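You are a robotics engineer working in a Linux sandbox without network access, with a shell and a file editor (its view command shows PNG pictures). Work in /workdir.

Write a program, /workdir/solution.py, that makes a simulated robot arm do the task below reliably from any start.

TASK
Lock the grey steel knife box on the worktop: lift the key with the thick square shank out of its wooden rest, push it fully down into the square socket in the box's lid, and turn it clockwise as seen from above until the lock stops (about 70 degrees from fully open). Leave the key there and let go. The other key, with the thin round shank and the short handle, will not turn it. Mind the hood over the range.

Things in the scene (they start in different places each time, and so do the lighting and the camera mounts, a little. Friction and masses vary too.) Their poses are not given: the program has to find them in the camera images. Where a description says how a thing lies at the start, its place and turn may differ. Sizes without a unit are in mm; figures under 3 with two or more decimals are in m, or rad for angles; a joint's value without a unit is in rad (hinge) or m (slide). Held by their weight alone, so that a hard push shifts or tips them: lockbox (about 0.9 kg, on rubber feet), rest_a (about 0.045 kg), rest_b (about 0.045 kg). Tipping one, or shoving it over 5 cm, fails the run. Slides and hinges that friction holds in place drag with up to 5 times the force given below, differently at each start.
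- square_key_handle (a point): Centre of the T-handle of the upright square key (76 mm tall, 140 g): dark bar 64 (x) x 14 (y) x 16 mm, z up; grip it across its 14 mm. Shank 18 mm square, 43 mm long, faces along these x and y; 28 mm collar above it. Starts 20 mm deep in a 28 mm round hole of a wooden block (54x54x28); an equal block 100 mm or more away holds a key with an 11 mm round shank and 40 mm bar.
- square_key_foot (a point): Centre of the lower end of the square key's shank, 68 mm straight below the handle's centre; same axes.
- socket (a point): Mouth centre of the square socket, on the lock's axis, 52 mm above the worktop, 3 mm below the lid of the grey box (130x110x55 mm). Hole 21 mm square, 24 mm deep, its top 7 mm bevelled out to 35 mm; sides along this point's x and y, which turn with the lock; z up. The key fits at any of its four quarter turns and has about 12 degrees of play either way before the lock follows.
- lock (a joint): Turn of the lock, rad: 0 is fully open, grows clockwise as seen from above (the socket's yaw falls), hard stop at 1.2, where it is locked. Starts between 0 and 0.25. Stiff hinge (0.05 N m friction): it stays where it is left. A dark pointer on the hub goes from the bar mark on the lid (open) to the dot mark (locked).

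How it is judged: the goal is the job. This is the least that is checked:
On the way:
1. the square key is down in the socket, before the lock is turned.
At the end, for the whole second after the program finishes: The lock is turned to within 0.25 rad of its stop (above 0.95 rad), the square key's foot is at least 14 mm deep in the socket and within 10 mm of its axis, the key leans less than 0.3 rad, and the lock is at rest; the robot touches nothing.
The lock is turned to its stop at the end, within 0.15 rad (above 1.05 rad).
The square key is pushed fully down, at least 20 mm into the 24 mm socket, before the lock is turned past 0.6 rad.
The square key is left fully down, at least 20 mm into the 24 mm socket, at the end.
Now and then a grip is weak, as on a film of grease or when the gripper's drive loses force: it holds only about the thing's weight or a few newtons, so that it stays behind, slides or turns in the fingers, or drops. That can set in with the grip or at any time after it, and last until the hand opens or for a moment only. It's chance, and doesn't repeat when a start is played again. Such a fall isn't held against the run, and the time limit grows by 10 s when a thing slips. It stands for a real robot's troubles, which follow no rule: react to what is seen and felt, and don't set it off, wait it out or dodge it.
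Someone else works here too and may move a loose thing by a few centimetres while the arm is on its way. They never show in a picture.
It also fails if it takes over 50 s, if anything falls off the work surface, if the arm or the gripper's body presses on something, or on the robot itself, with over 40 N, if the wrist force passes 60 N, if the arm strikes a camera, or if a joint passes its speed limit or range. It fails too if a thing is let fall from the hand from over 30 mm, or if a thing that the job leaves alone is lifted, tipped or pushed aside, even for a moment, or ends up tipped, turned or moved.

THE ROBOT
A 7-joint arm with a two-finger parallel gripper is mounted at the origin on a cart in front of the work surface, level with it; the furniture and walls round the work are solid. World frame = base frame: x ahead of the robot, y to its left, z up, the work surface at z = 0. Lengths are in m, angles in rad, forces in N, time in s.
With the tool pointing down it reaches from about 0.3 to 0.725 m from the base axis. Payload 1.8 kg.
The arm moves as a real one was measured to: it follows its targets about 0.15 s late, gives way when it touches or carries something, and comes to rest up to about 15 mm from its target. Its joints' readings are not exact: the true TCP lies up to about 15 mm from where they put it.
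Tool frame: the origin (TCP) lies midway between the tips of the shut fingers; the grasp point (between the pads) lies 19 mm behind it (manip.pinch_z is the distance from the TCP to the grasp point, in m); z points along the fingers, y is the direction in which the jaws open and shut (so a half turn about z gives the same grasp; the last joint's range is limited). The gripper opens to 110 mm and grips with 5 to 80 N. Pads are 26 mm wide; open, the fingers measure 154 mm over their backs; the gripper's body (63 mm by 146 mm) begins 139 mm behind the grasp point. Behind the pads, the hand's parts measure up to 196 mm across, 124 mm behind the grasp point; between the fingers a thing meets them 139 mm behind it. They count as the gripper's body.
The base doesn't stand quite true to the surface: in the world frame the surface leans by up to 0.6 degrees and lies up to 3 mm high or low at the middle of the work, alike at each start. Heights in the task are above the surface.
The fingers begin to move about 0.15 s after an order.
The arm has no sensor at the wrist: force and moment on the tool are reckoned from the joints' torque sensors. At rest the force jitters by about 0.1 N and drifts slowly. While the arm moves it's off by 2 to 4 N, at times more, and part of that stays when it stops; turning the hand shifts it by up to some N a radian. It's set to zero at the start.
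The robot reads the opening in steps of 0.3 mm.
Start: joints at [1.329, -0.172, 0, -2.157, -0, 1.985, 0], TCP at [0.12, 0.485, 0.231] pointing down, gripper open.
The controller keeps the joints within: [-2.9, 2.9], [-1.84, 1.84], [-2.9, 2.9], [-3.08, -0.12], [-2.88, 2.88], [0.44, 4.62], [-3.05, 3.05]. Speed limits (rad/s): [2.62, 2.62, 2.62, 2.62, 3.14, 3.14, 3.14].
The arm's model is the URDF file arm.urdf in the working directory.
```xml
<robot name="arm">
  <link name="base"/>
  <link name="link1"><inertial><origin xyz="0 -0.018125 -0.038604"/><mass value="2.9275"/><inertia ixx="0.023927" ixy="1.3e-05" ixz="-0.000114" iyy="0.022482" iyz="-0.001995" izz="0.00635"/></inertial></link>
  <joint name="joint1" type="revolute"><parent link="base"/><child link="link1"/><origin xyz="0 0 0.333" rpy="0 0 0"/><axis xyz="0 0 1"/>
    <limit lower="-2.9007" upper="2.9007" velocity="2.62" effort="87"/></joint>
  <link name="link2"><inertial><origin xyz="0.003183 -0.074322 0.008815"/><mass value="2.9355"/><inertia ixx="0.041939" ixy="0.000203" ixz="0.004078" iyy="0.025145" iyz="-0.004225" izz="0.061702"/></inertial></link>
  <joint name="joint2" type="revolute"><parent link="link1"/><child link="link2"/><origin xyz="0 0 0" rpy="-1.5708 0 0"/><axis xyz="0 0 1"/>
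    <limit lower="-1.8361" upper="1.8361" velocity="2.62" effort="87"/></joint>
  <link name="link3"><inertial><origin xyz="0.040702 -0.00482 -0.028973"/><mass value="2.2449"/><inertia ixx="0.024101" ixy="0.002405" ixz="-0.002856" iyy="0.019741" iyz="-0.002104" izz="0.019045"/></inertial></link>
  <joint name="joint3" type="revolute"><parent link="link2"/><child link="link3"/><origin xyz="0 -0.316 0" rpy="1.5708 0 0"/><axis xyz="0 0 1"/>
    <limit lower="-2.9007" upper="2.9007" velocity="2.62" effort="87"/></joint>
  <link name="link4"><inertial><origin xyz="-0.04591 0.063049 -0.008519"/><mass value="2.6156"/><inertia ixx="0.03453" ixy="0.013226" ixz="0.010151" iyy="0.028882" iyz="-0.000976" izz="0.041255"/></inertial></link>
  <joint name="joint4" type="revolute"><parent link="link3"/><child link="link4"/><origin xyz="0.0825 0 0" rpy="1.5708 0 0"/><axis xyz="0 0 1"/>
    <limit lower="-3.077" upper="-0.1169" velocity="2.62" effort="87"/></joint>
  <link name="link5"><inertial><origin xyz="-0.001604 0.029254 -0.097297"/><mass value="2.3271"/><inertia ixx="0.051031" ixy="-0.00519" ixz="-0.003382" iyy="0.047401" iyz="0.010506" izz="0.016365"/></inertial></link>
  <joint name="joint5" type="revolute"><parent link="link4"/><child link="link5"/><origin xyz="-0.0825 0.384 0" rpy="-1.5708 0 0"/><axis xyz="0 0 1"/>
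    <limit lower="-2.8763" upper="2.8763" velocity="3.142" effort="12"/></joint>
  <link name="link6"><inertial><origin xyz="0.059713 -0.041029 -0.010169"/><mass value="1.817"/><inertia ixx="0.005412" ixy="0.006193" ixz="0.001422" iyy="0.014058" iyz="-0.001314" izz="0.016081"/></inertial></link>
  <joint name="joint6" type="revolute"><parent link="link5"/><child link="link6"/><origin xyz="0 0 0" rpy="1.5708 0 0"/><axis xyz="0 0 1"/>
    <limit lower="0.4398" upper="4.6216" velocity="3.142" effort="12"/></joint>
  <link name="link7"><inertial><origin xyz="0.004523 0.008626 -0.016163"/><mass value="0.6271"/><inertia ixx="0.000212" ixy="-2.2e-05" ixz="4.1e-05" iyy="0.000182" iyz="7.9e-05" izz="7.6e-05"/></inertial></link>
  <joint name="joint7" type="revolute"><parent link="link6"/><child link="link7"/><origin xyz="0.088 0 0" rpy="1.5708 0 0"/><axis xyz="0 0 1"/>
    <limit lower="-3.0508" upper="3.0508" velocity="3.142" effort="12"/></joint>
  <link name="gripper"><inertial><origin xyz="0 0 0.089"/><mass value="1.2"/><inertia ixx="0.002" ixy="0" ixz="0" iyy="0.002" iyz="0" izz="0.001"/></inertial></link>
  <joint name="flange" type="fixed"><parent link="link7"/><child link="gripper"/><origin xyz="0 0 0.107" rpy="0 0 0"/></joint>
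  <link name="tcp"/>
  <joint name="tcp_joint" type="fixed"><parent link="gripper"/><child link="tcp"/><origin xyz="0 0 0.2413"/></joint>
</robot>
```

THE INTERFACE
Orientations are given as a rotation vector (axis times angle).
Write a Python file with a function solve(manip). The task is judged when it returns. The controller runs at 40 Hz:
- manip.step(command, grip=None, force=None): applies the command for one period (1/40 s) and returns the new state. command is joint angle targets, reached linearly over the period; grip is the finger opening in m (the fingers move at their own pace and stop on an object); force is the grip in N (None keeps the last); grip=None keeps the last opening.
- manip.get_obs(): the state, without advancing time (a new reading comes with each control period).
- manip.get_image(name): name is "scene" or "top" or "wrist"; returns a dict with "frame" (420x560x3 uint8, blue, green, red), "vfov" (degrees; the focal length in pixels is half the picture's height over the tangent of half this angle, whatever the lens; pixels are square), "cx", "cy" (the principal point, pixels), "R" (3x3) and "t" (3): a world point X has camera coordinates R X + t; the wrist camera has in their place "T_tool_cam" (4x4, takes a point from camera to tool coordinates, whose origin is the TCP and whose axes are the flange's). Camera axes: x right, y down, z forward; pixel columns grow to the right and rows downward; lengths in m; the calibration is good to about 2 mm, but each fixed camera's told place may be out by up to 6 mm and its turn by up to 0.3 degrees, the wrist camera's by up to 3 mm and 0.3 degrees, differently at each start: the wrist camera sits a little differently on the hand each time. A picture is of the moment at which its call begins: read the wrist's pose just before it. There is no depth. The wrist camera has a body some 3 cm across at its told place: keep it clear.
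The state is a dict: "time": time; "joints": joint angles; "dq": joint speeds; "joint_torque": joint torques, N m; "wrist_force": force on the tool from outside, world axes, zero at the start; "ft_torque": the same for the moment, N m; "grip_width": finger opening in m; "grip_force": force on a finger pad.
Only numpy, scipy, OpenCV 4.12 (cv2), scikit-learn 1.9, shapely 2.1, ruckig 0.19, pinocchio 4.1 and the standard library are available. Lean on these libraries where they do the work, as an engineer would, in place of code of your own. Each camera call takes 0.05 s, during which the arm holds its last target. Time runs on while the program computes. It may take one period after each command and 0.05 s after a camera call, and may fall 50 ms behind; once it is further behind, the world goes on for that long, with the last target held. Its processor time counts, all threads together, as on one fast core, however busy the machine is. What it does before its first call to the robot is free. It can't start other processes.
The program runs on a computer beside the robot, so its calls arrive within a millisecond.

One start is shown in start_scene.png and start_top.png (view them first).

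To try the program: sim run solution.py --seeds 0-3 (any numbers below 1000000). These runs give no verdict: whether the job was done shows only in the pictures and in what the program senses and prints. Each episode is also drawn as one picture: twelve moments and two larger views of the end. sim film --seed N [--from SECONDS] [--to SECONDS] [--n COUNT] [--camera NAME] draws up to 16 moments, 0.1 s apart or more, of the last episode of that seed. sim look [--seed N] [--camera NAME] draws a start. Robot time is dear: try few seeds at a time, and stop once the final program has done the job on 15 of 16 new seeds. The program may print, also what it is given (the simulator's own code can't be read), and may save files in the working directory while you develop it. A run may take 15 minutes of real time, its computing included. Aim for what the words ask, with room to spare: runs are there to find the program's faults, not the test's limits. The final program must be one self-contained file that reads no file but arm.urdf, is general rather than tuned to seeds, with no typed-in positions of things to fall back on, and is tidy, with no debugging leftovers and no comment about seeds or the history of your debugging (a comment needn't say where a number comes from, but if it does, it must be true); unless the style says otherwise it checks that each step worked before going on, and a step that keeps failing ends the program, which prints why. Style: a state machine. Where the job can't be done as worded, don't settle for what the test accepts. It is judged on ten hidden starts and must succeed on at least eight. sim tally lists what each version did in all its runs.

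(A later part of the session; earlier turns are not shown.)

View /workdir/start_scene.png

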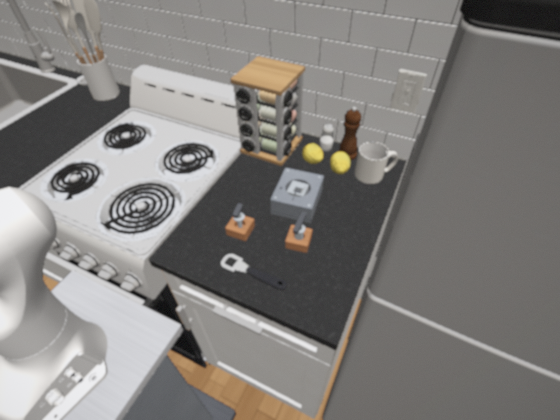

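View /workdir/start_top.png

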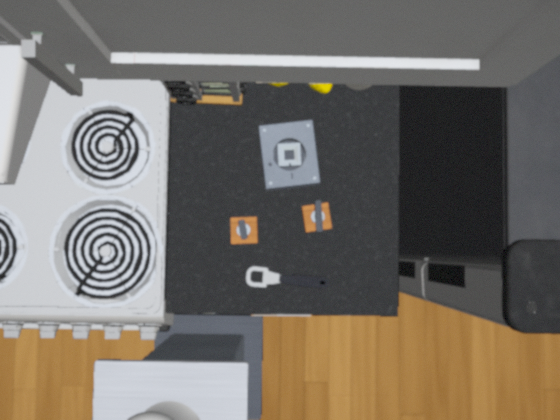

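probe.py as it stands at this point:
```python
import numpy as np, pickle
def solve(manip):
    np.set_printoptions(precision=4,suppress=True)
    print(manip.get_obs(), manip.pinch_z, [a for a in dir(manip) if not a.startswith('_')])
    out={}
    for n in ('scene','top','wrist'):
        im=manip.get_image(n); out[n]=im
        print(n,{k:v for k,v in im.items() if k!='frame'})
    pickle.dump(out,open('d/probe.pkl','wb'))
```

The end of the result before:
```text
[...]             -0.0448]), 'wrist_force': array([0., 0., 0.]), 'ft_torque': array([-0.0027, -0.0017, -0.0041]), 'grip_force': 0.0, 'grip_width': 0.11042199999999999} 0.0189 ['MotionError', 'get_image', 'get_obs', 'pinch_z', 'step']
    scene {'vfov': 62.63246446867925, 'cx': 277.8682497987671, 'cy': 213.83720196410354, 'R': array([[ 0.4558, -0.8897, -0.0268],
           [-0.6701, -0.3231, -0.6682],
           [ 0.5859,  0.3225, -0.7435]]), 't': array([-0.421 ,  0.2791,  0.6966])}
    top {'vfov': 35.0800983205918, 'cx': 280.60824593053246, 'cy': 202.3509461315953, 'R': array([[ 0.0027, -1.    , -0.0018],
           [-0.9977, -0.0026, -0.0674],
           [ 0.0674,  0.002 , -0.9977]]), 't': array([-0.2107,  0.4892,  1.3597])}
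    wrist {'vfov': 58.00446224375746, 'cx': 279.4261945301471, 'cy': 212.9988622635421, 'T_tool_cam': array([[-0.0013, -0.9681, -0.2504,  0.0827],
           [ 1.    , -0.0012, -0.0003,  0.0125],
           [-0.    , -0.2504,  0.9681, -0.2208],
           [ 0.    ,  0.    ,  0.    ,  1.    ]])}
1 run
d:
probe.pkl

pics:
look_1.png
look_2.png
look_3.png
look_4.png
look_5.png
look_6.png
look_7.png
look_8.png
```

```bash
cd /workdir; cat > g.py <<'E'
import pickle,cv2,numpy as np
D=pickle.load(open('d/probe.pkl','rb'))
def bp(n,u,v,z):
    c=D[n];f=210/np.tan(np.radians(c['vfov'])/2);C=-c['R'].T@c['t'];d=c['R'].T@np.array([(u-c['cx'])/f,(v-c['cy'])/f,1]);return (C+d*(z-C[2])/d[2]).round(3)
for p in [(168,315),(398,315),(398,90),(170,100),(240,102),(320,88),(289,154),(244,230),(317,216),(250,276),(325,282)]: print(p,bp('top',*p,0))
for z in (.4,.5,.6,.7,.8,.9): print(z,bp('top',300,83,z),bp('top',10,182,z),bp('top',45,80,z),bp('top',505,240,z))
cv2.imwrite('m.png',np.vstack([cv2.resize(D[n]['frame'],None,fx=2,fy=2,interpolation=cv2.INTER_CUBIC) for n in('top','scene')]))
E
python g.py
```

View /workdir/m.png

```text
(168, 315) [0.256 0.023 0.   ]
(398, 315) [ 0.258 -0.453  0.   ]
(398, 90) [ 0.73  -0.458  0.   ]
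(170, 100) [0.708 0.025 0.   ]
(240, 102) [ 0.704 -0.123  0.   ]
(320, 88) [ 0.734 -0.292  0.   ]
(289, 154) [ 0.593 -0.227  0.   ]
(244, 230) [ 0.433 -0.133  0.   ]
(317, 216) [ 0.462 -0.286  0.   ]
(250, 276) [ 0.337 -0.146  0.   ]
(325, 282) [ 0.325 -0.302  0.   ]
0.4 [ 0.645 -0.239  0.4  ] [0.493 0.195 0.4  ] [0.648 0.147 0.4  ] [ 0.409 -0.544  0.4  ]
0.5 [ 0.62  -0.236  0.5  ] [0.484 0.154 0.5  ] [0.623 0.11  0.5  ] [ 0.407 -0.51   0.5  ]
0.6 [ 0.595 -0.234  0.6  ] [0.474 0.113 0.6  ] [0.598 0.074 0.6  ] [ 0.406 -0.477  0.6  ]
0.7 [ 0.569 -0.231  0.7  ] [0.464 0.071 0.7  ] [0.572 0.038 0.7  ] [ 0.405 -0.443  0.7  ]
0.8 [ 0.544 -0.228  0.8  ] [0.454 0.03  0.8  ] [0.547 0.002 0.8  ] [ 0.404 -0.41   0.8  ]
0.9 [ 0.519 -0.225  0.9  ] [ 0.445 -0.011  0.9  ] [ 0.521 -0.035  0.9  ] [ 0.403 -0.376  0.9  ]
```

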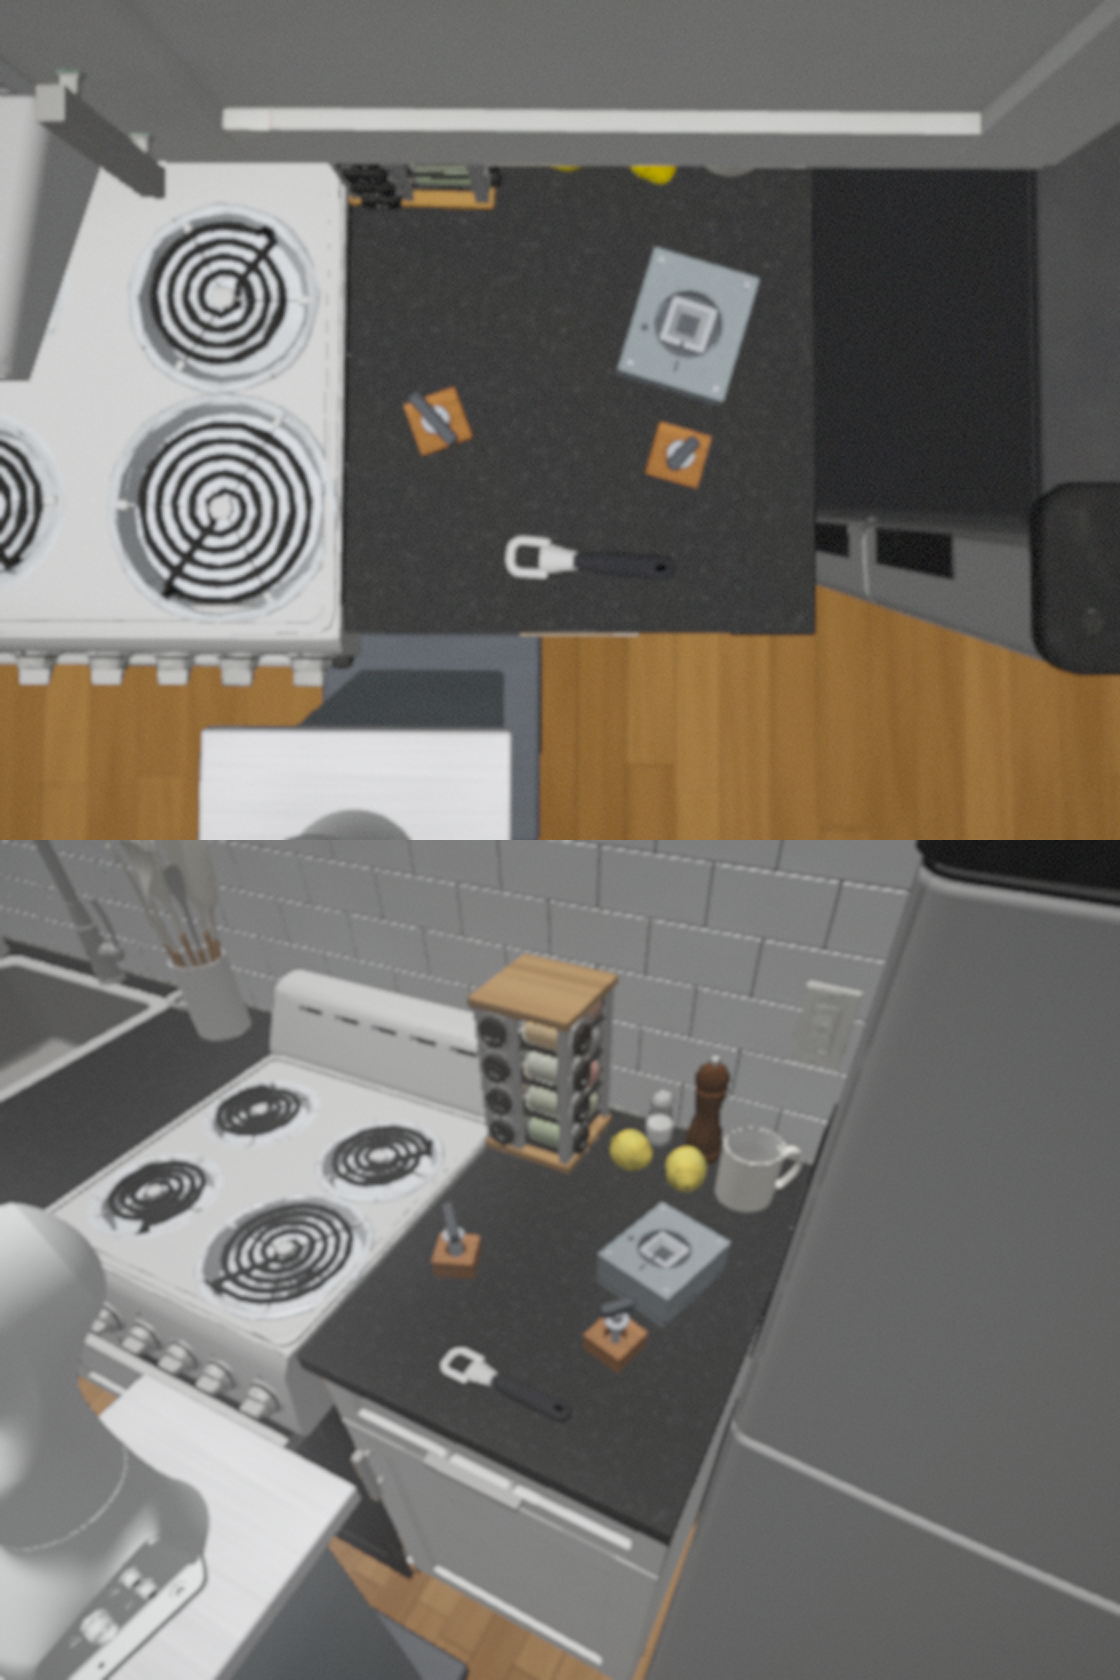

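```bash
cd /workdir; cat > probe.py <<'E'
import numpy as np, pickle, pinocchio as pin
from scipy.spatial.transform import Rotation as Ro
M=pin.buildModelFromUrdf('arm.urdf');Dt=M.createData();F=M.getFrameId('tcp')
def fk(q):
    pin.framesForwardKinematics(M,Dt,q);return Dt.oMf[F].homogeneous.copy()
def down(y): return Ro.from_euler('z',y).as_matrix()@np.diag([1,-1,-1.])
def ik(p,R,q):
    q=q.copy()
    for i in range(6):
        T=fk(q);e=np.r_[p-T[:3,3],pin.log3(R@T[:3,:3].T)]
        J=pin.computeFrameJacobian(M,Dt,q,F,pin.LOCAL_WORLD_ALIGNED);Ji=np.linalg.pinv(J)
        n=np.zeros(7);n[2]=-0.3*q[2]
        q+=Ji@e+(np.eye(7)-Ji@J)@n
    return q
def solve(manip):
    np.set_printoptions(precision=4,suppress=True,linewidth=150)
    log=[];ims=[]
    o=manip.get_obs();S=dict(q=o['joints'].copy(),b=np.zeros(7))
    def st(q,**k):
        o=manip.step(q+S['b'],**k);log.append((q.copy(),S['b'].copy(),o));return o
    def snap(tag):
        for n in('wrist','top','scene'):
            o=manip.get_obs();im=manip.get_image(n);im['T']=fk(o['joints']);im['w']=o['grip_width'];im['tag']=tag;im['name']=n;ims.append(im)
    def jm(p,y,T,**k):
        q0=S['q'];q1=q0
        for i in range(5):q1=ik(np.array(p),down(y),q1)
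        for s in np.linspace(0,1,int(T*40)):
            s=s**3*(10-15*s+6*s*s);st(q0+(q1-q0)*s,**k)
        S['q']=q1
    def hold(T,ki=0):
        for i in range(int(T*40)):
            o=st(S['q']);S['b']+=ki*(S['q']-o['joints'])/40
            if i%8==7:
                a,b=fk(o['joints']),fk(S['q']);print(round(o['time'],2),ki,(a[:3,3]-b[:3,3])*1e3,pin.log3(a[:3,:3]@b[:3,:3].T),o['wrist_force'].round(1),o['ft_torque'].round(2))
    snap('start')
    jm([.36*np.cos(.9),.36*np.sin(.9),.2],.9,1.2)
    jm([.36*np.cos(-.4),.36*np.sin(-.4),.2],-.2,1.6);hold(.6);snap('a')
    jm([.47,-.02,.15],0.6,1.3);hold(.6);hold(1.2,3);snap('key')
    jm([.48,-.03,.11],0.6,.7,grip=.05);hold(.4);hold(1.,5);snap('key2')
    jm([.48,-.03,.16],0.,.7,grip=.014)
    jm([.55,-.31,.16],0.,1.3);hold(.6);hold(1.2,3);snap('box')
    jm([.55,-.31,.12],-.6,1.,grip=.0);hold(.6);snap('box2')
    pickle.dump((log,ims),open('d/probe.pkl','wb'))
E
cat > g2.py <<'E'
exec(open('g.py').read().split('for p in')[0])
print(bp('top',217,209,.03),bp('top',344,161,.05),bp('top',340,227,.03))
E
python g2.py; cp d/probe.pkl d/probe0.pkl; sed -i 's/\[.47,-.02,.15\]/[.47,-.08,.15]/; s/\[.48,-.03/[.477,-.083/g; s/\[.55,-.31/[.57,-.33/g' probe.py; sim run probe.py --seeds 0
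```

```text
[ 0.475 -0.079  0.03 ] [ 0.572 -0.338  0.05 ] [ 0.439 -0.331  0.03 ]
seed 0: ran (16.2 s)
  peaks (forces smoothed over 0.04 s; joint_speed as a share of its limit): {'wrist_N': 2.47, 'joint_speed': 0.59}
  printed:
    3.15 0 [-2.6851  1.3507  0.2624] [0.0122 0.0179 0.0097] [ 8.3 -9.3 -2. ] [-1.72 -1.42 -0.56]
    3.35 0 [-2.4696  1.9773  0.2284] [0.0107 0.0186 0.0122] [ 8.  -9.7 -1. ] [-1.72 -1.41 -0.54]
    3.55 0 [-2.4708  1.9774  0.2269] [0.0107 0.0186 0.0122] [ 7.9 -9.7 -1. ] [-1.71 -1.39 -0.54]
    5.2 0 [-4.783  -2.3768 -3.4808] [-0.0105  0.0161 -0.0178] [ 2.4 -4.6  0.1] [-0.78 -0.46 -0.03]
    5.4 0 [-4.4619 -2.4319 -3.1994] [-0.0106  0.0155 -0.0138] [ 3.1 -3.8 -0.3] [-0.68 -0.55 -0.07]
    5.6 0 [-4.462 -2.433 -3.201] [-0.0106  0.0155 -0.0132] [ 3.  -4.1 -0.2] [-0.7  -0.54 -0.07]
    5.8 3 [-4.3651 -2.4454 -3.1164] [-0.0106  0.0153 -0.0116] [ 2.9 -3.9 -0.6] [-0.68 -0.53 -0.06]
    6.0 3 [-2.5644 -1.43   -1.7302] [-0.0066  0.0115 -0.0049] [ 4.  -3.5 -1.1] [-0.67 -0.7  -0.12]
    6.2 3 [-0.5899 -0.1441 -0.5724] [-0.0017  0.0068  0.0001] [ 4.5 -3.1 -1.8] [-0.63 -0.81 -0.17]
    6.4 3 [ 0.5462  0.3475 -0.3145] [0.0002 0.0034 0.0017] [ 4.7 -3.  -1.7] [-0.61 -0.82 -0.17]
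    6.6 3 [ 0.8747 -0.0447 -0.0494] [0.0005 0.0021 0.0011] [ 4.4 -2.9 -1.4] [-0.58 -0.77 -0.16]
    6.8 3 [ 0.9841 -0.5199  0.4411] [0.0004 0.001  0.0001] [ 3.9 -1.9 -1.7] [-0.45 -0.7  -0.15]
    7.85 0 [-1.0491  0.128   0.4182] [ 0.0005 -0.0012 -0.0013] [ 6.  -1.4 -0.2] [-0.28 -1.02 -0.26]
    8.05 0 [-0.5785  0.0457  0.555 ] [ 0.0002 -0.0025 -0.0013] [ 5.9 -1.4 -0.6] [-0.29 -0.99 -0.26]
    8.25 5 [-0.5755  0.0448  0.5548] [ 0.0002 -0.0026 -0.0013] [ 5.9 -1.6 -0.5] [-0.31 -0.98 -0.26]
    8.45 5 [-0.5755  0.0442  0.5545] [ 0.0002 -0.0026 -0.0007] [ 5.8 -1.5 -0.2] [-0.29 -0.96 -0.26]
    8.65 5 [-0.464   0.0251  0.6442] [ 0.0002 -0.0028 -0.0002] [ 5.7 -1.7 -0.4] [-0.33 -0.95 -0.25]
    8.85 5 [-0.1051 -0.0368  0.9317] [ 0.0001 -0.0034 -0.0001] [ 5.6 -1.5 -0.5] [-0.3  -0.94 -0.24]
    9.05 5 [-0.0636 -0.0448  0.9356] [ 0.0001 -0.0034 -0.0001] [ 5.4 -1.7 -0.7] [-0.34 -0.91 -0.24]
    11.4 0 [ 8.7144 -5.0011 -3.3849] [-0.0191 -0.0256  0.0031] [ 4.7 -8.  -1.5] [-1.4  -0.71 -0.35]
    11.6 0 [ 9.1102 -3.6096 -2.7256] [-0.0176 -0.0246  0.005 ] [ 5.2 -8.1 -2. ] [-1.44 -0.8  -0.38]
    11.8 0 [ 9.0178 -3.555  -2.7573] [-0.0175 -0.0243  0.005 ] [ 5.7 -8.1 -1.9] [-1.44 -0.88 -0.4 ]
    12.0 3 [ 8.1967 -3.113  -2.827 ] [-0.0161 -0.0218  0.005 ] [ 6.4 -8.7 -2.4] [-1.58 -1.01 -0.44]
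    12.2 3 [ 3.5909 -1.7166 -1.7234] [-0.008  -0.0088  0.0032] [ 7.3 -7.9 -2.1] [-1.45 -1.18 -0.46]
    12.4 3 [ 0.723  -0.7066 -0.19  ] [-0.0003 -0.0012  0.0016] [ 5.8 -7.4 -1. ] [-1.32 -0.96 -0.39]
    12.6 3 [ 0.1554  0.4076 -0.0194] [0.0033 0.0005 0.002 ] [ 7.4 -7.3 -1.1] [-1.3  -1.22 -0.46]
    12.8 3 [ 0.307   0.7792 -0.0351] [0.0039 0.0004 0.0025] [ 7.4 -7.1 -1. ] [-1.29 -1.23 -0.47]
    13.0 3 [ 0.2766  0.7224 -0.0331] [0.0039 0.0004 0.0024] [ 7.4 -7.3 -1. ] [-1.32 -1.26 -0.47]
    14.35 0 [-6.265   3.6155  2.7901] [0.0219 0.03   0.0355] [  4.7 -12.7  -0. ] [-2.21 -0.88 -0.58]
    14.55 0 [-6.2438  3.485   2.8086] [0.0217 0.0298 0.0296] [  4.4 -13.3   0.1] [-2.33 -0.86 -0.58]
    14.75 0 [-6.2541  3.4671  2.806 ] [0.0217 0.0298 0.0288] [  4.5 -13.4  -0.3] [-2.34 -0.86 -0.58]
seed 0 drawn, picture: /workdir/pics/film_2_0.png
1 run
```

```bash
cd /workdir; cp d/probe.pkl d/probe1.pkl; python -c "
import cv2,numpy as np,pickle
log,ims=pickle.load(open('d/probe.pkl','rb'))
I=[i['frame'] for i in ims if i['name']=='wrist']
cv2.imwrite('m.png',np.vstack([np.hstack(I[:3]),np.hstack(I[3:])]))
cv2.imwrite('m2.png',np.vstack([cv2.resize(I[k],None,fx=2,fy=2,interpolation=cv2.INTER_CUBIC) for k in (2,4)]))"
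```

View /workdir/m.png

View /workdir/pics/film_2_0.png

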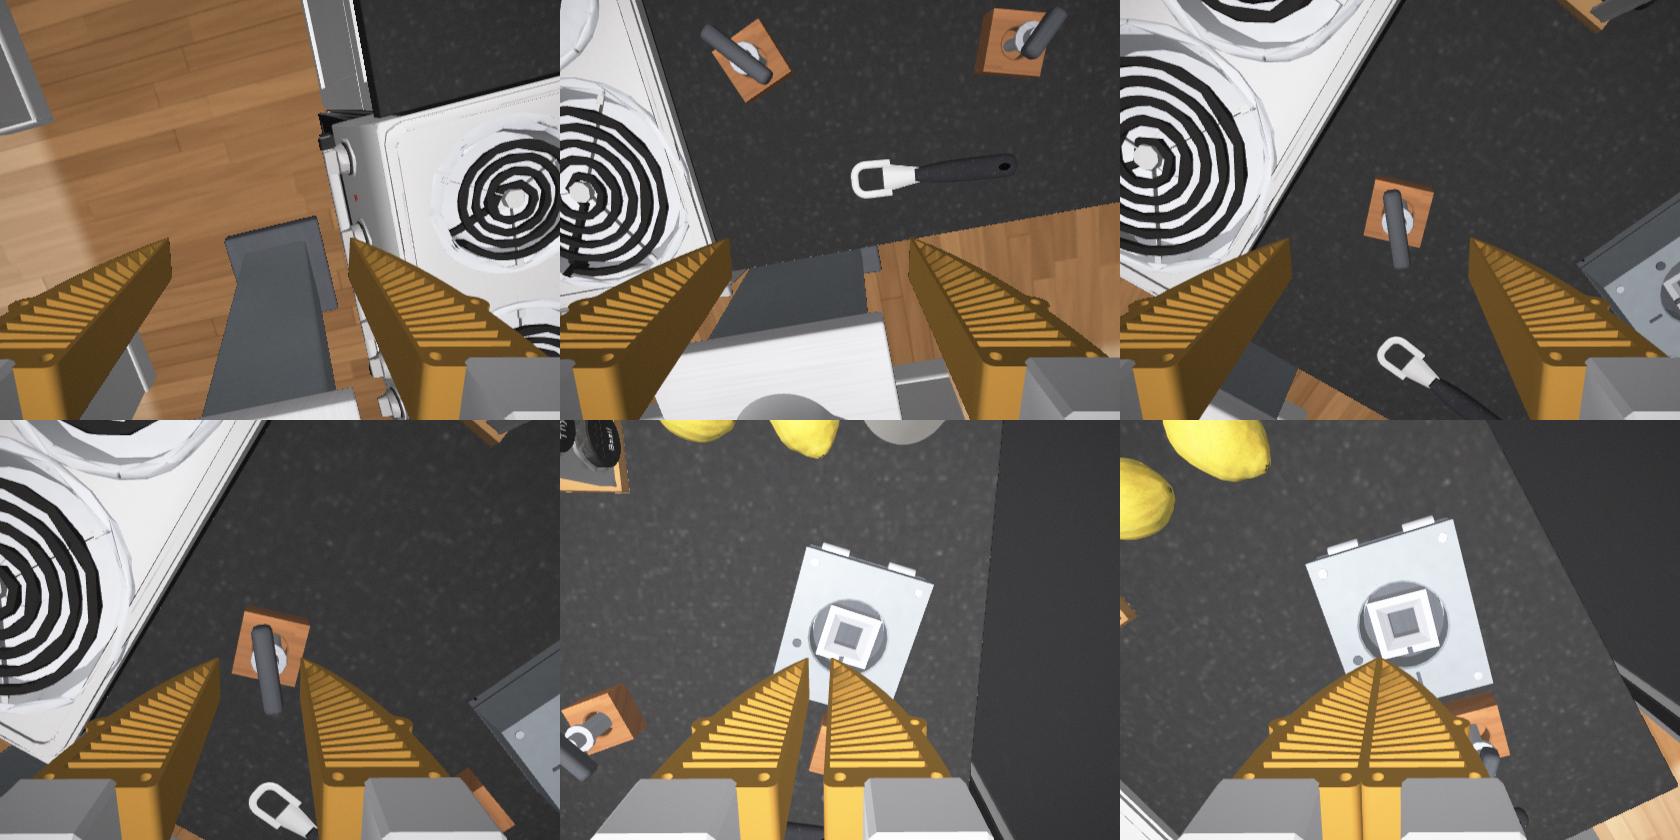

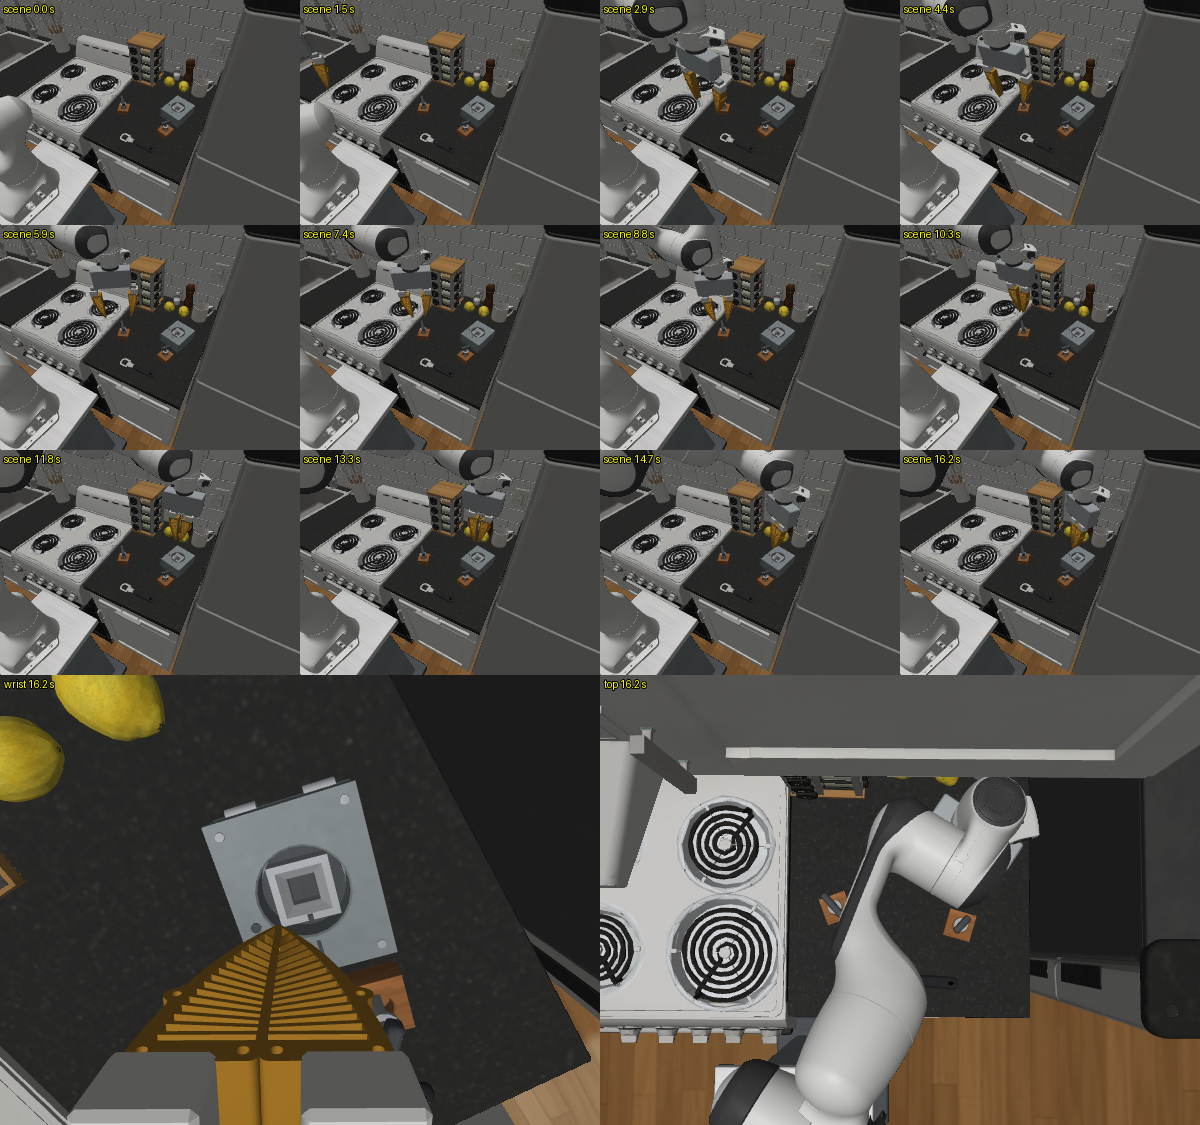

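```bash
cd /workdir; python -c "
import cv2,numpy as np,pickle
log,ims=pickle.load(open('d/probe.pkl','rb'))
I=[i['frame'] for i in ims if i['name']=='wrist']
z=lambda k,u,v:cv2.resize(I[k][v-70:v+70,u-70:u+70],None,fx=4,fy=4,interpolation=cv2.INTER_CUBIC)
cv2.imwrite('m.png',np.vstack([np.hstack([z(2,278,220),z(3,268,240),z(4,70,320)]),np.hstack([z(4,288,215),z(5,283,205),z(1,465,70)])]))
np.set_printoptions(precision=3,suppress=True,linewidth=200)
for q,b,o in log[::10]: print(round(o['time'],2),o['wrist_force'].round(1),o['ft_torque'].round(2),(o['joints']-q-b),o['grip_width'])
"
```

View /workdir/m.png

```text
0.17 [-0.  -0.   0.1] [-0.01 -0.    0.01] [-0.  0. -0. -0. -0.  0. -0.] 0.11042199999999999
0.42 [-1.  -0.5  0.2] [-0.09  0.15  0.06] [ 0.028  0.03   0.001  0.031  0.    -0.002 -0.   ] 0.11042199999999999
0.68 [-3.1  3.3 -2.1] [ 0.44  0.35 -0.01] [ 0.093  0.136 -0.001  0.134  0.002 -0.012 -0.002] 0.11042199999999999
0.93 [ 3.   0.8 -1.1] [ 0.12 -0.57 -0.07] [ 0.101  0.168 -0.015  0.166  0.004 -0.026 -0.011] 0.11042199999999999
1.18 [ 3.2 -1.2 -0.5] [-0.09 -0.59 -0.09] [ 0.053  0.095 -0.016  0.093  0.005 -0.033 -0.014] 0.11042199999999999
1.43 [ 3.   0.3 -1.8] [ 0.07 -0.62 -0.17] [ 0.013  0.02  -0.016  0.021  0.005 -0.034 -0.014] 0.11042199999999999
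1.68 [ 1.7  2.1 -1.8] [ 0.28 -0.46 -0.15] [ 0.071  0.014 -0.012  0.016  0.005 -0.028 -0.004] 0.11042199999999999
1.93 [ 3.   1.4 -2.1] [ 0.08 -0.66 -0.15] [ 0.182  0.014 -0.01   0.016  0.003 -0.027  0.028] 0.11042199999999999
2.17 [ 5.3 -0.3 -1.5] [-0.19 -0.98 -0.17] [ 0.245  0.014 -0.022  0.016 -0.005 -0.024  0.024] 0.11042199999999999
2.42 [ 7.6 -5.7 -0.4] [-1.   -1.27 -0.29] [ 0.221  0.014 -0.031  0.016 -0.006 -0.023  0.004] 0.11042199999999999
2.67 [ 6.9 -8.1 -0.9] [-1.38 -1.19 -0.42] [ 0.123  0.014 -0.03   0.016 -0.005 -0.023 -0.008] 0.11042199999999999
2.92 [ 7.5 -9.9 -1.5] [-1.72 -1.31 -0.55] [ 0.03   0.014 -0.028  0.016 -0.005 -0.023 -0.007] 0.11042199999999999
3.17 [ 8.3 -9.1 -1.7] [-1.68 -1.43 -0.57] [ 0.015  0.014 -0.015  0.015 -0.005 -0.023 -0.007] 0.11042199999999999
3.42 [ 8.  -9.7 -1.1] [-1.72 -1.4  -0.55] [ 0.015  0.014 -0.013  0.015 -0.005 -0.023 -0.007] 0.11042199999999999
3.83 [ 7.9 -9.7 -1.1] [-1.72 -1.38 -0.54] [ 0.014  0.012 -0.013  0.014 -0.005 -0.024 -0.004] 0.11042199999999999
4.08 [ 6.2 -9.  -0.8] [-1.57 -1.1  -0.47] [-0.013 -0.042 -0.011 -0.018 -0.006 -0.042  0.067] 0.11042199999999999
4.33 [ 2.6 -8.6 -1.8] [-1.54 -0.48 -0.3 ] [-0.049 -0.129 -0.001 -0.08  -0.01  -0.043  0.156] 0.11042199999999999
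4.58 [ 5.3 -6.3 -1.1] [-1.12 -0.9  -0.27] [-0.046 -0.132  0.001 -0.086 -0.014 -0.034  0.176] 0.11042199999999999
4.83 [ 5.7 -4.  -1.1] [-0.71 -0.96 -0.17] [-0.022 -0.055  0.005 -0.044 -0.015 -0.015  0.111] 0.11042199999999999
5.08 [ 4.5 -4.1 -0.5] [-0.69 -0.75 -0.09] [-0.004  0.003  0.005 -0.004 -0.015 -0.008  0.039] 0.11042199999999999
5.33 [ 3.2 -4.  -0.6] [-0.69 -0.57 -0.07] [-0.004  0.005  0.005 -0.    -0.015 -0.008  0.024] 0.11042199999999999
5.58 [ 3.1 -4.3 -0.3] [-0.72 -0.55 -0.07] [-0.004  0.005  0.005 -0.    -0.015 -0.008  0.023] 0.11042199999999999
5.83 [ 2.9 -3.7 -0.7] [-0.66 -0.53 -0.07] [-0.006  0.008  0.008 -0.    -0.024 -0.013  0.034] 0.11042199999999999
6.08 [ 3.7 -2.8 -1.6] [-0.57 -0.68 -0.13] [-0.009  0.012  0.011  0.006 -0.024 -0.02   0.032] 0.11042199999999999
6.33 [ 4.3 -2.8 -2. ] [-0.58 -0.77 -0.15] [-0.012  0.015  0.015  0.01  -0.02  -0.021  0.027] 0.11042199999999999
6.58 [ 4.4 -2.7 -1.6] [-0.55 -0.77 -0.17] [-0.015  0.019  0.018  0.014 -0.019 -0.022  0.025] 0.11042199999999999
6.97 [ 3.9 -1.7 -1.7] [-0.39 -0.68 -0.16] [-0.017  0.02   0.019  0.018 -0.018 -0.024  0.023] 0.11042199999999999
7.22 [ 4.  -1.7 -1.4] [-0.39 -0.69 -0.17] [-0.016 -0.001  0.019  0.025 -0.018 -0.052  0.024] 0.075076
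7.47 [ 6.3 -3.6 -0. ] [-0.67 -1.07 -0.26] [-0.014 -0.034  0.017  0.017 -0.018 -0.072  0.026] 0.050142
7.72 [ 5.8 -1.7 -2.2] [-0.36 -0.98 -0.24] [-0.013  0.008  0.015  0.009 -0.018 -0.025  0.025] 0.049867999999999996
7.97 [ 5.9 -1.6 -0.6] [-0.32 -1.   -0.26] [-0.013  0.013  0.015  0.009 -0.018 -0.019  0.025] 0.049867999999999996
8.22 [ 5.9 -1.5 -0.5] [-0.29 -1.   -0.27] [-0.013  0.009  0.015  0.005 -0.018 -0.017  0.026] 0.049867999999999996
8.47 [ 5.8 -1.6 -0.3] [-0.31 -0.99 -0.26] [-0.012  0.003  0.014 -0.    -0.017 -0.015  0.025] 0.049867999999999996
8.72 [ 5.6 -1.7 -0.4] [-0.33 -0.95 -0.25] [-0.012 -0.002  0.012 -0.005 -0.016 -0.012  0.024] 0.049867999999999996
8.97 [ 5.6 -1.7 -0.6] [-0.32 -0.95 -0.25] [-0.011 -0.008  0.011 -0.009 -0.015 -0.009  0.023] 0.049867999999999996
9.38 [ 5.6 -1.7  0. ] [-0.3  -0.93 -0.24] [-0.011 -0.002  0.011 -0.013 -0.014  0.002 -0.024] 0.046854
9.62 [ 5.1 -3.5 -2.4] [-0.68 -0.83 -0.21] [-0.011  0.04   0.011 -0.032 -0.011  0.08  -0.276] 0.014248
9.88 [ 6.6 -7.3  0.1] [-1.3  -1.06 -0.39] [-0.011  0.026  0.011 -0.006 -0.011  0.05  -0.145] 0.013974
10.12 [ 6.9 -6.1 -0.8] [-1.08 -1.09 -0.43] [-0.    -0.012  0.011 -0.022 -0.011  0.028 -0.02 ] 0.013974
10.38 [ 4.6 -4.2 -0.9] [-0.77 -0.74 -0.37] [ 0.057 -0.103  0.002 -0.138 -0.012  0.061  0.058] 0.013974
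10.62 [ 6.4 -6.2  1.3] [-1.04 -0.98 -0.46] [ 0.084 -0.166 -0.006 -0.212 -0.012  0.095  0.1  ] 0.013974
10.88 [ 5.7 -7.2 -0.6] [-1.17 -0.82 -0.36] [ 0.061 -0.125 -0.01  -0.175 -0.012  0.095  0.077] 0.013974
11.12 [ 5.6 -9.6 -1.2] [-1.55 -0.85 -0.4 ] [ 0.016 -0.037 -0.01  -0.072 -0.012  0.065  0.032] 0.013974
11.38 [ 4.1 -8.2 -1.4] [-1.41 -0.62 -0.33] [ 0.006 -0.004 -0.007 -0.022 -0.012  0.039  0.019] 0.013974
11.62 [ 5.2 -8.  -1.9] [-1.44 -0.77 -0.38] [ 0.006 -0.004 -0.004 -0.019 -0.012  0.033  0.019] 0.013974
11.88 [ 5.7 -8.3 -2. ] [-1.47 -0.88 -0.41] [ 0.008 -0.004 -0.007 -0.021 -0.011  0.04   0.018] 0.013974
12.12 [ 7.5 -8.4 -1.7] [-1.51 -1.21 -0.49] [ 0.02  -0.002 -0.018 -0.024 -0.009  0.052  0.016] 0.013974
12.38 [ 6.1 -7.1 -0.3] [-1.24 -1.03 -0.41] [ 0.02  -0.001 -0.02  -0.017 -0.007  0.039  0.013] 0.013974
12.62 [ 7.1 -7.3 -1.2] [-1.33 -1.18 -0.45] [ 0.015  0.001 -0.015 -0.013 -0.005  0.032  0.01 ] 0.013974
12.88 [ 7.3 -7.2 -1. ] [-1.31 -1.23 -0.46] [ 0.013  0.002 -0.013 -0.011 -0.002  0.029  0.007] 0.013974
13.28 [ 7.4 -7.4 -1. ] [-1.33 -1.25 -0.48] [ 0.013  0.003 -0.013 -0.009 -0.001  0.026 -0.001] 0.013974
13.53 [ 6.4 -6.4  0.2] [-1.12 -1.09 -0.41] [ 0.012 -0.005 -0.013  0.004 -0.001  0.005 -0.13 ] 0.000548
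13.78 [ 7.4 -9.3  0.8] [-1.59 -1.33 -0.54] [ 0.012 -0.006 -0.013  0.023 -0.001 -0.035 -0.222] 0.000548
14.03 [  6.  -11.1  -1.5] [-1.98 -1.09 -0.55] [ 0.012  0.008 -0.013  0.025 -0.001 -0.039 -0.138] 0.000548
14.28 [  4.5 -12.6   0.2] [-2.19 -0.87 -0.55] [ 0.012  0.013 -0.013  0.021 -0.001 -0.029 -0.037] 0.000548
14.53 [  4.6 -13.2   0.3] [-2.32 -0.9  -0.58] [ 0.012  0.013 -0.013  0.021 -0.001 -0.028 -0.024] 0.000548
```

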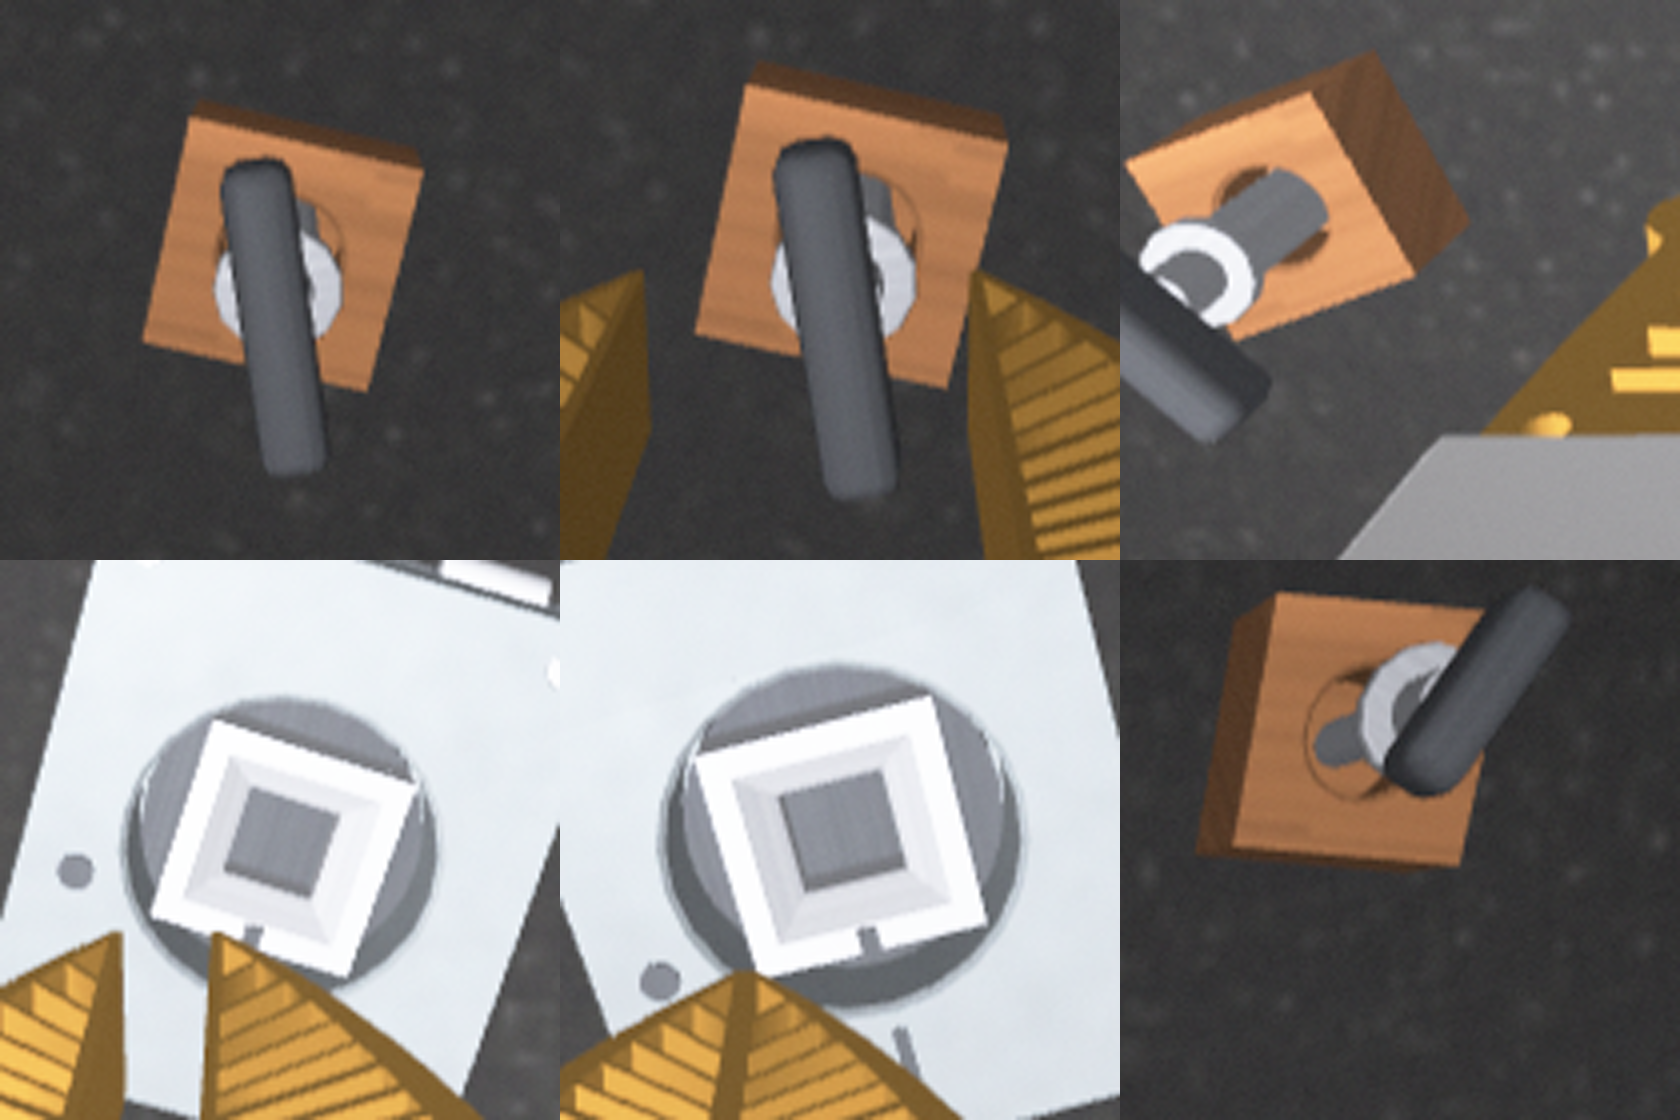

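```bash
cd /workdir; mkdir -p tops; for s in $(seq 1 30); do f=$(sim look --seed $s --camera top | awk '{print $2}'); mv $f tops/$s.png; done
cat > g2.py <<'E'
exec(open('g.py').read().replace('probe.pkl','probe0.pkl').split('for p in')[0])
print('rack base',bp('scene',284,163,0),bp('scene',244,153,0))
for z in (.2,.23,.26,.29):print(z,bp('scene',286,91,z),bp('scene',236,78,z))
for z in (.12,.15,.18):print('mill',z,bp('scene',356,110,z))
print(bp('scene',352,160,0),bp('scene',372,182,0))
for z in (-.1,0,.1,.2):print('fridge',z,bp('scene',368,296,z),bp('top',435,262,z))
for z in (.5,.6,.7):print('fridge top',z,bp('scene',462,14,z),bp('top',520,250,z))
I=[cv2.imread(f'tops/{i}.png')[50:330,140:420] for i in range(1,31)]
cv2.imwrite('m.png',np.vstack([np.hstack(I[i:i+6]) for i in range(0,30,6)]))
E
python g2.py
```

View /workdir/m.png

```text
rack base [ 0.715 -0.129  0.   ] [0.704 0.01  0.   ]
0.2 [ 0.784 -0.103  0.2  ] [0.792 0.067 0.2  ]
0.23 [ 0.735 -0.128  0.23 ] [0.742 0.032 0.23 ]
0.26 [ 0.685 -0.153  0.26 ] [ 0.692 -0.003  0.26 ]
0.29 [ 0.636 -0.177  0.29 ] [ 0.642 -0.038  0.29 ]
mill 0.12 [ 0.901 -0.281  0.12 ]
mill 0.15 [ 0.853 -0.293  0.15 ]
mill 0.18 [ 0.804 -0.305  0.18 ]
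[ 0.818 -0.314  0.   ] [ 0.747 -0.399  0.   ]
fridge -0.1 [ 0.446 -0.497 -0.1  ] [ 0.365 -0.554 -0.1  ]
fridge 0 [ 0.386 -0.499  0.   ] [ 0.367 -0.531  0.   ]
fridge 0.1 [ 0.326 -0.5    0.1  ] [ 0.369 -0.508  0.1  ]
fridge 0.2 [ 0.266 -0.502  0.2  ] [ 0.371 -0.485  0.2  ]
fridge top 0.5 [ 0.604 -0.491  0.5  ] [ 0.394 -0.53   0.5  ]
fridge top 0.6 [ 0.276 -0.5    0.6  ] [ 0.394 -0.494  0.6  ]
fridge top 0.7 [-0.052 -0.51   0.7  ] [ 0.395 -0.458  0.7  ]
```

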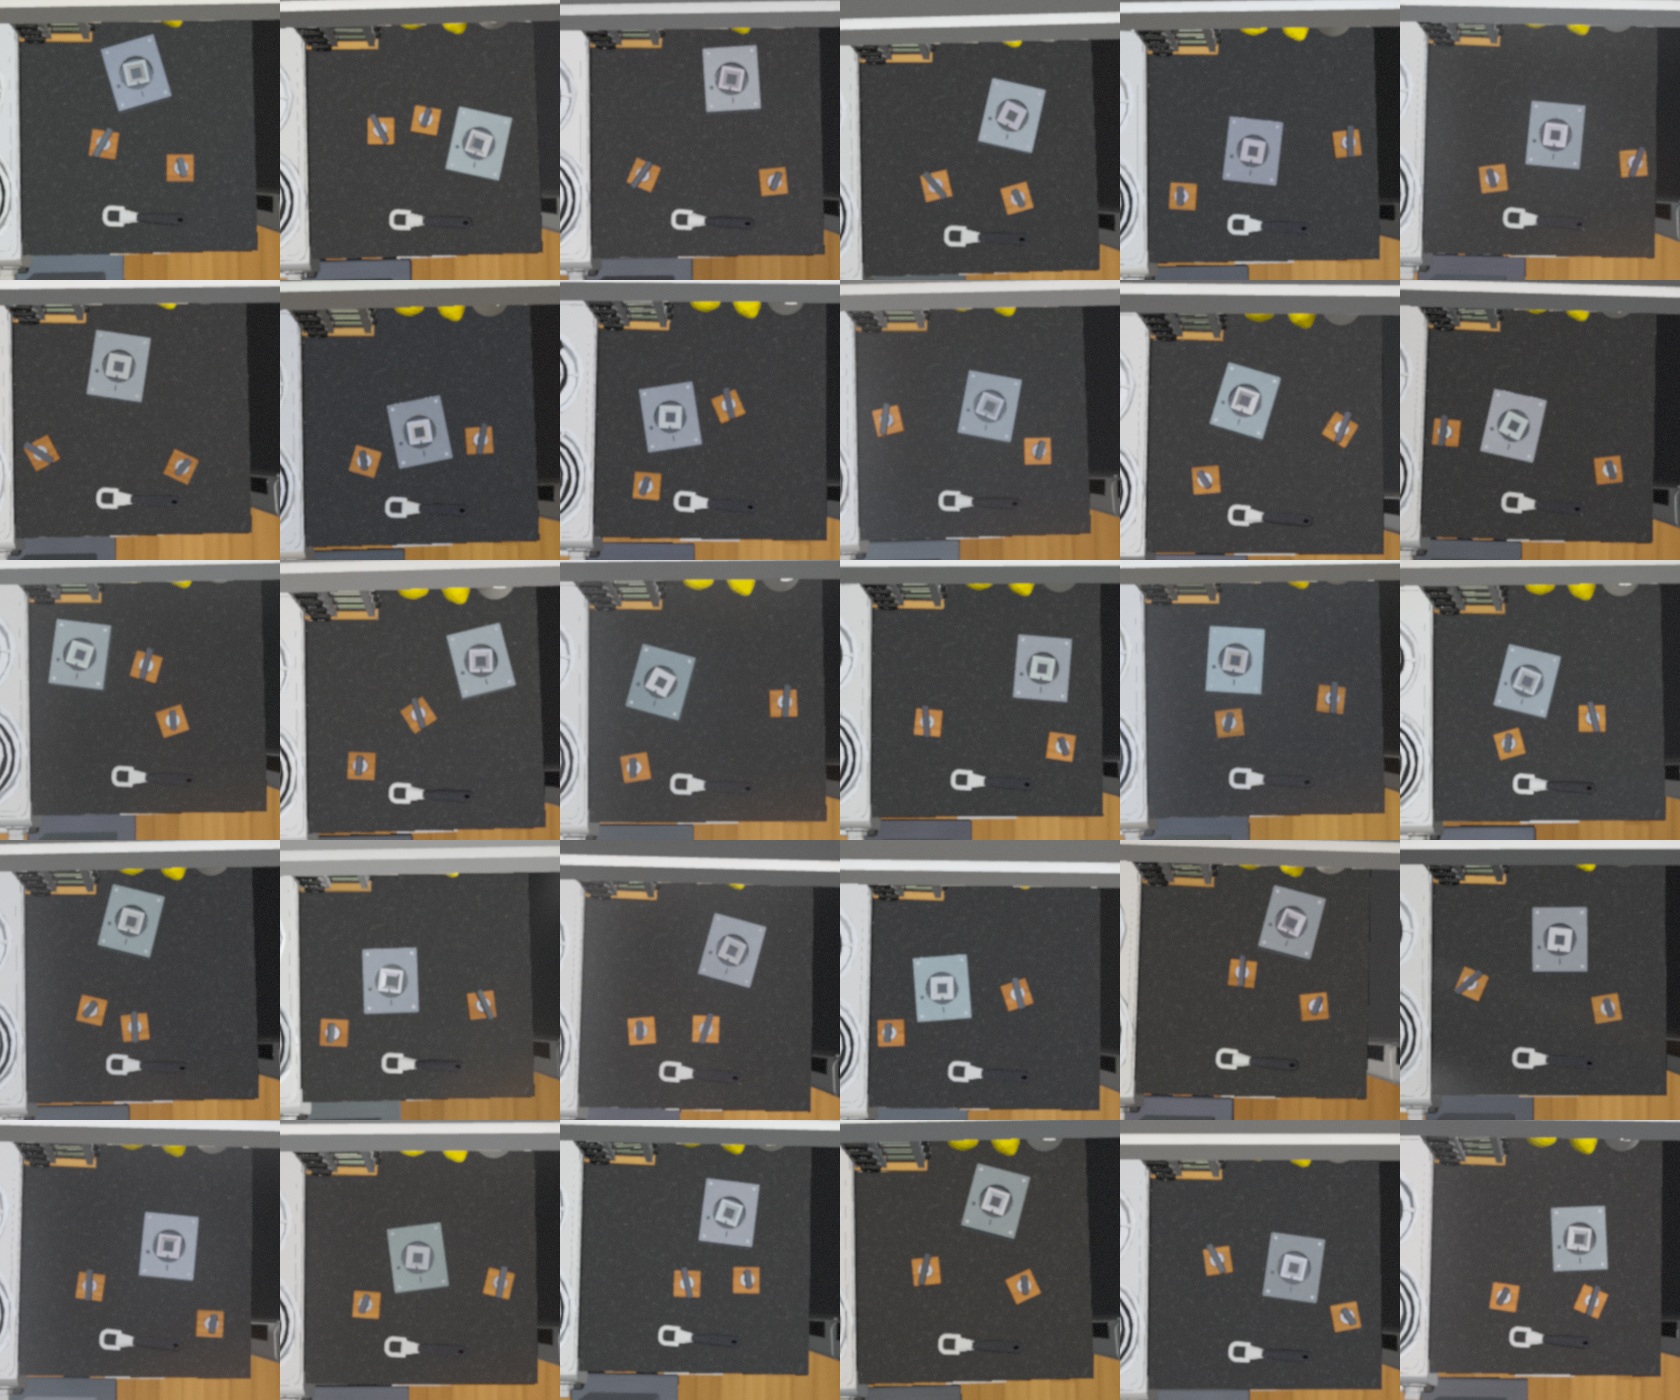

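```bash
cd /workdir; cat > ident.py <<'E'
import pickle,numpy as np
from scipy.optimize import least_squares
log,ims=pickle.load(open('d/probe1.pkl','rb'))
t=np.array([o['time'] for _,_,o in log]);u=np.array([q+b for q,b,_ in log]);y=np.array([o['joints'] for _,_,o in log])
dt=.002;T=np.arange(t[0],t[-1],dt)
def sim(p,j):
    d,tau,c,m=p;U=np.interp(T-d,t,u[:,j]);q=y[0,j];v=0;out=[]
    for a in U:
        e=a-q; f=e+m*v/dt
        v=np.sign(f)*max(abs(f)-c,0)/(tau+m/dt);q+=v*dt;out.append(q)
    return np.interp(t,T,out)
for j in range(7):
    r=least_squares(lambda p:sim(p,j)-y[:,j],[.03,.12,.012,.002],bounds=([0,.01,0,0],[.2,.4,.1,.05]),x_scale=[.01,.01,.002,.001])
    print(j,r.x.round(4),np.std(r.fun).round(4))
E
python ident.py; python -c "import matplotlib; print(matplotlib.__version__)"
```

```text
0 [0.103  0.0493 0.012  0.0017] 0.0052
1 [0.2    0.0219 0.0032 0.0008] 0.0066
2 [0.062  0.0781 0.     0.0089] 0.0134
3 [0.155  0.0615 0.0099 0.    ] 0.0071
4 [0.2    0.4    0.0106 0.    ] 0.0051
5 [0.0113 0.1418 0.0274 0.0157] 0.0099
6 [0.0669 0.1263 0.0146 0.0015] 0.0141
Traceback (most recent call last):
  File "<string>", line 1, in <module>
    import matplotlib; print(matplotlib.__version__)
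    ^^^^^^^^^^^^^^^^^
ModuleNotFoundError: No module named 'matplotlib'
```

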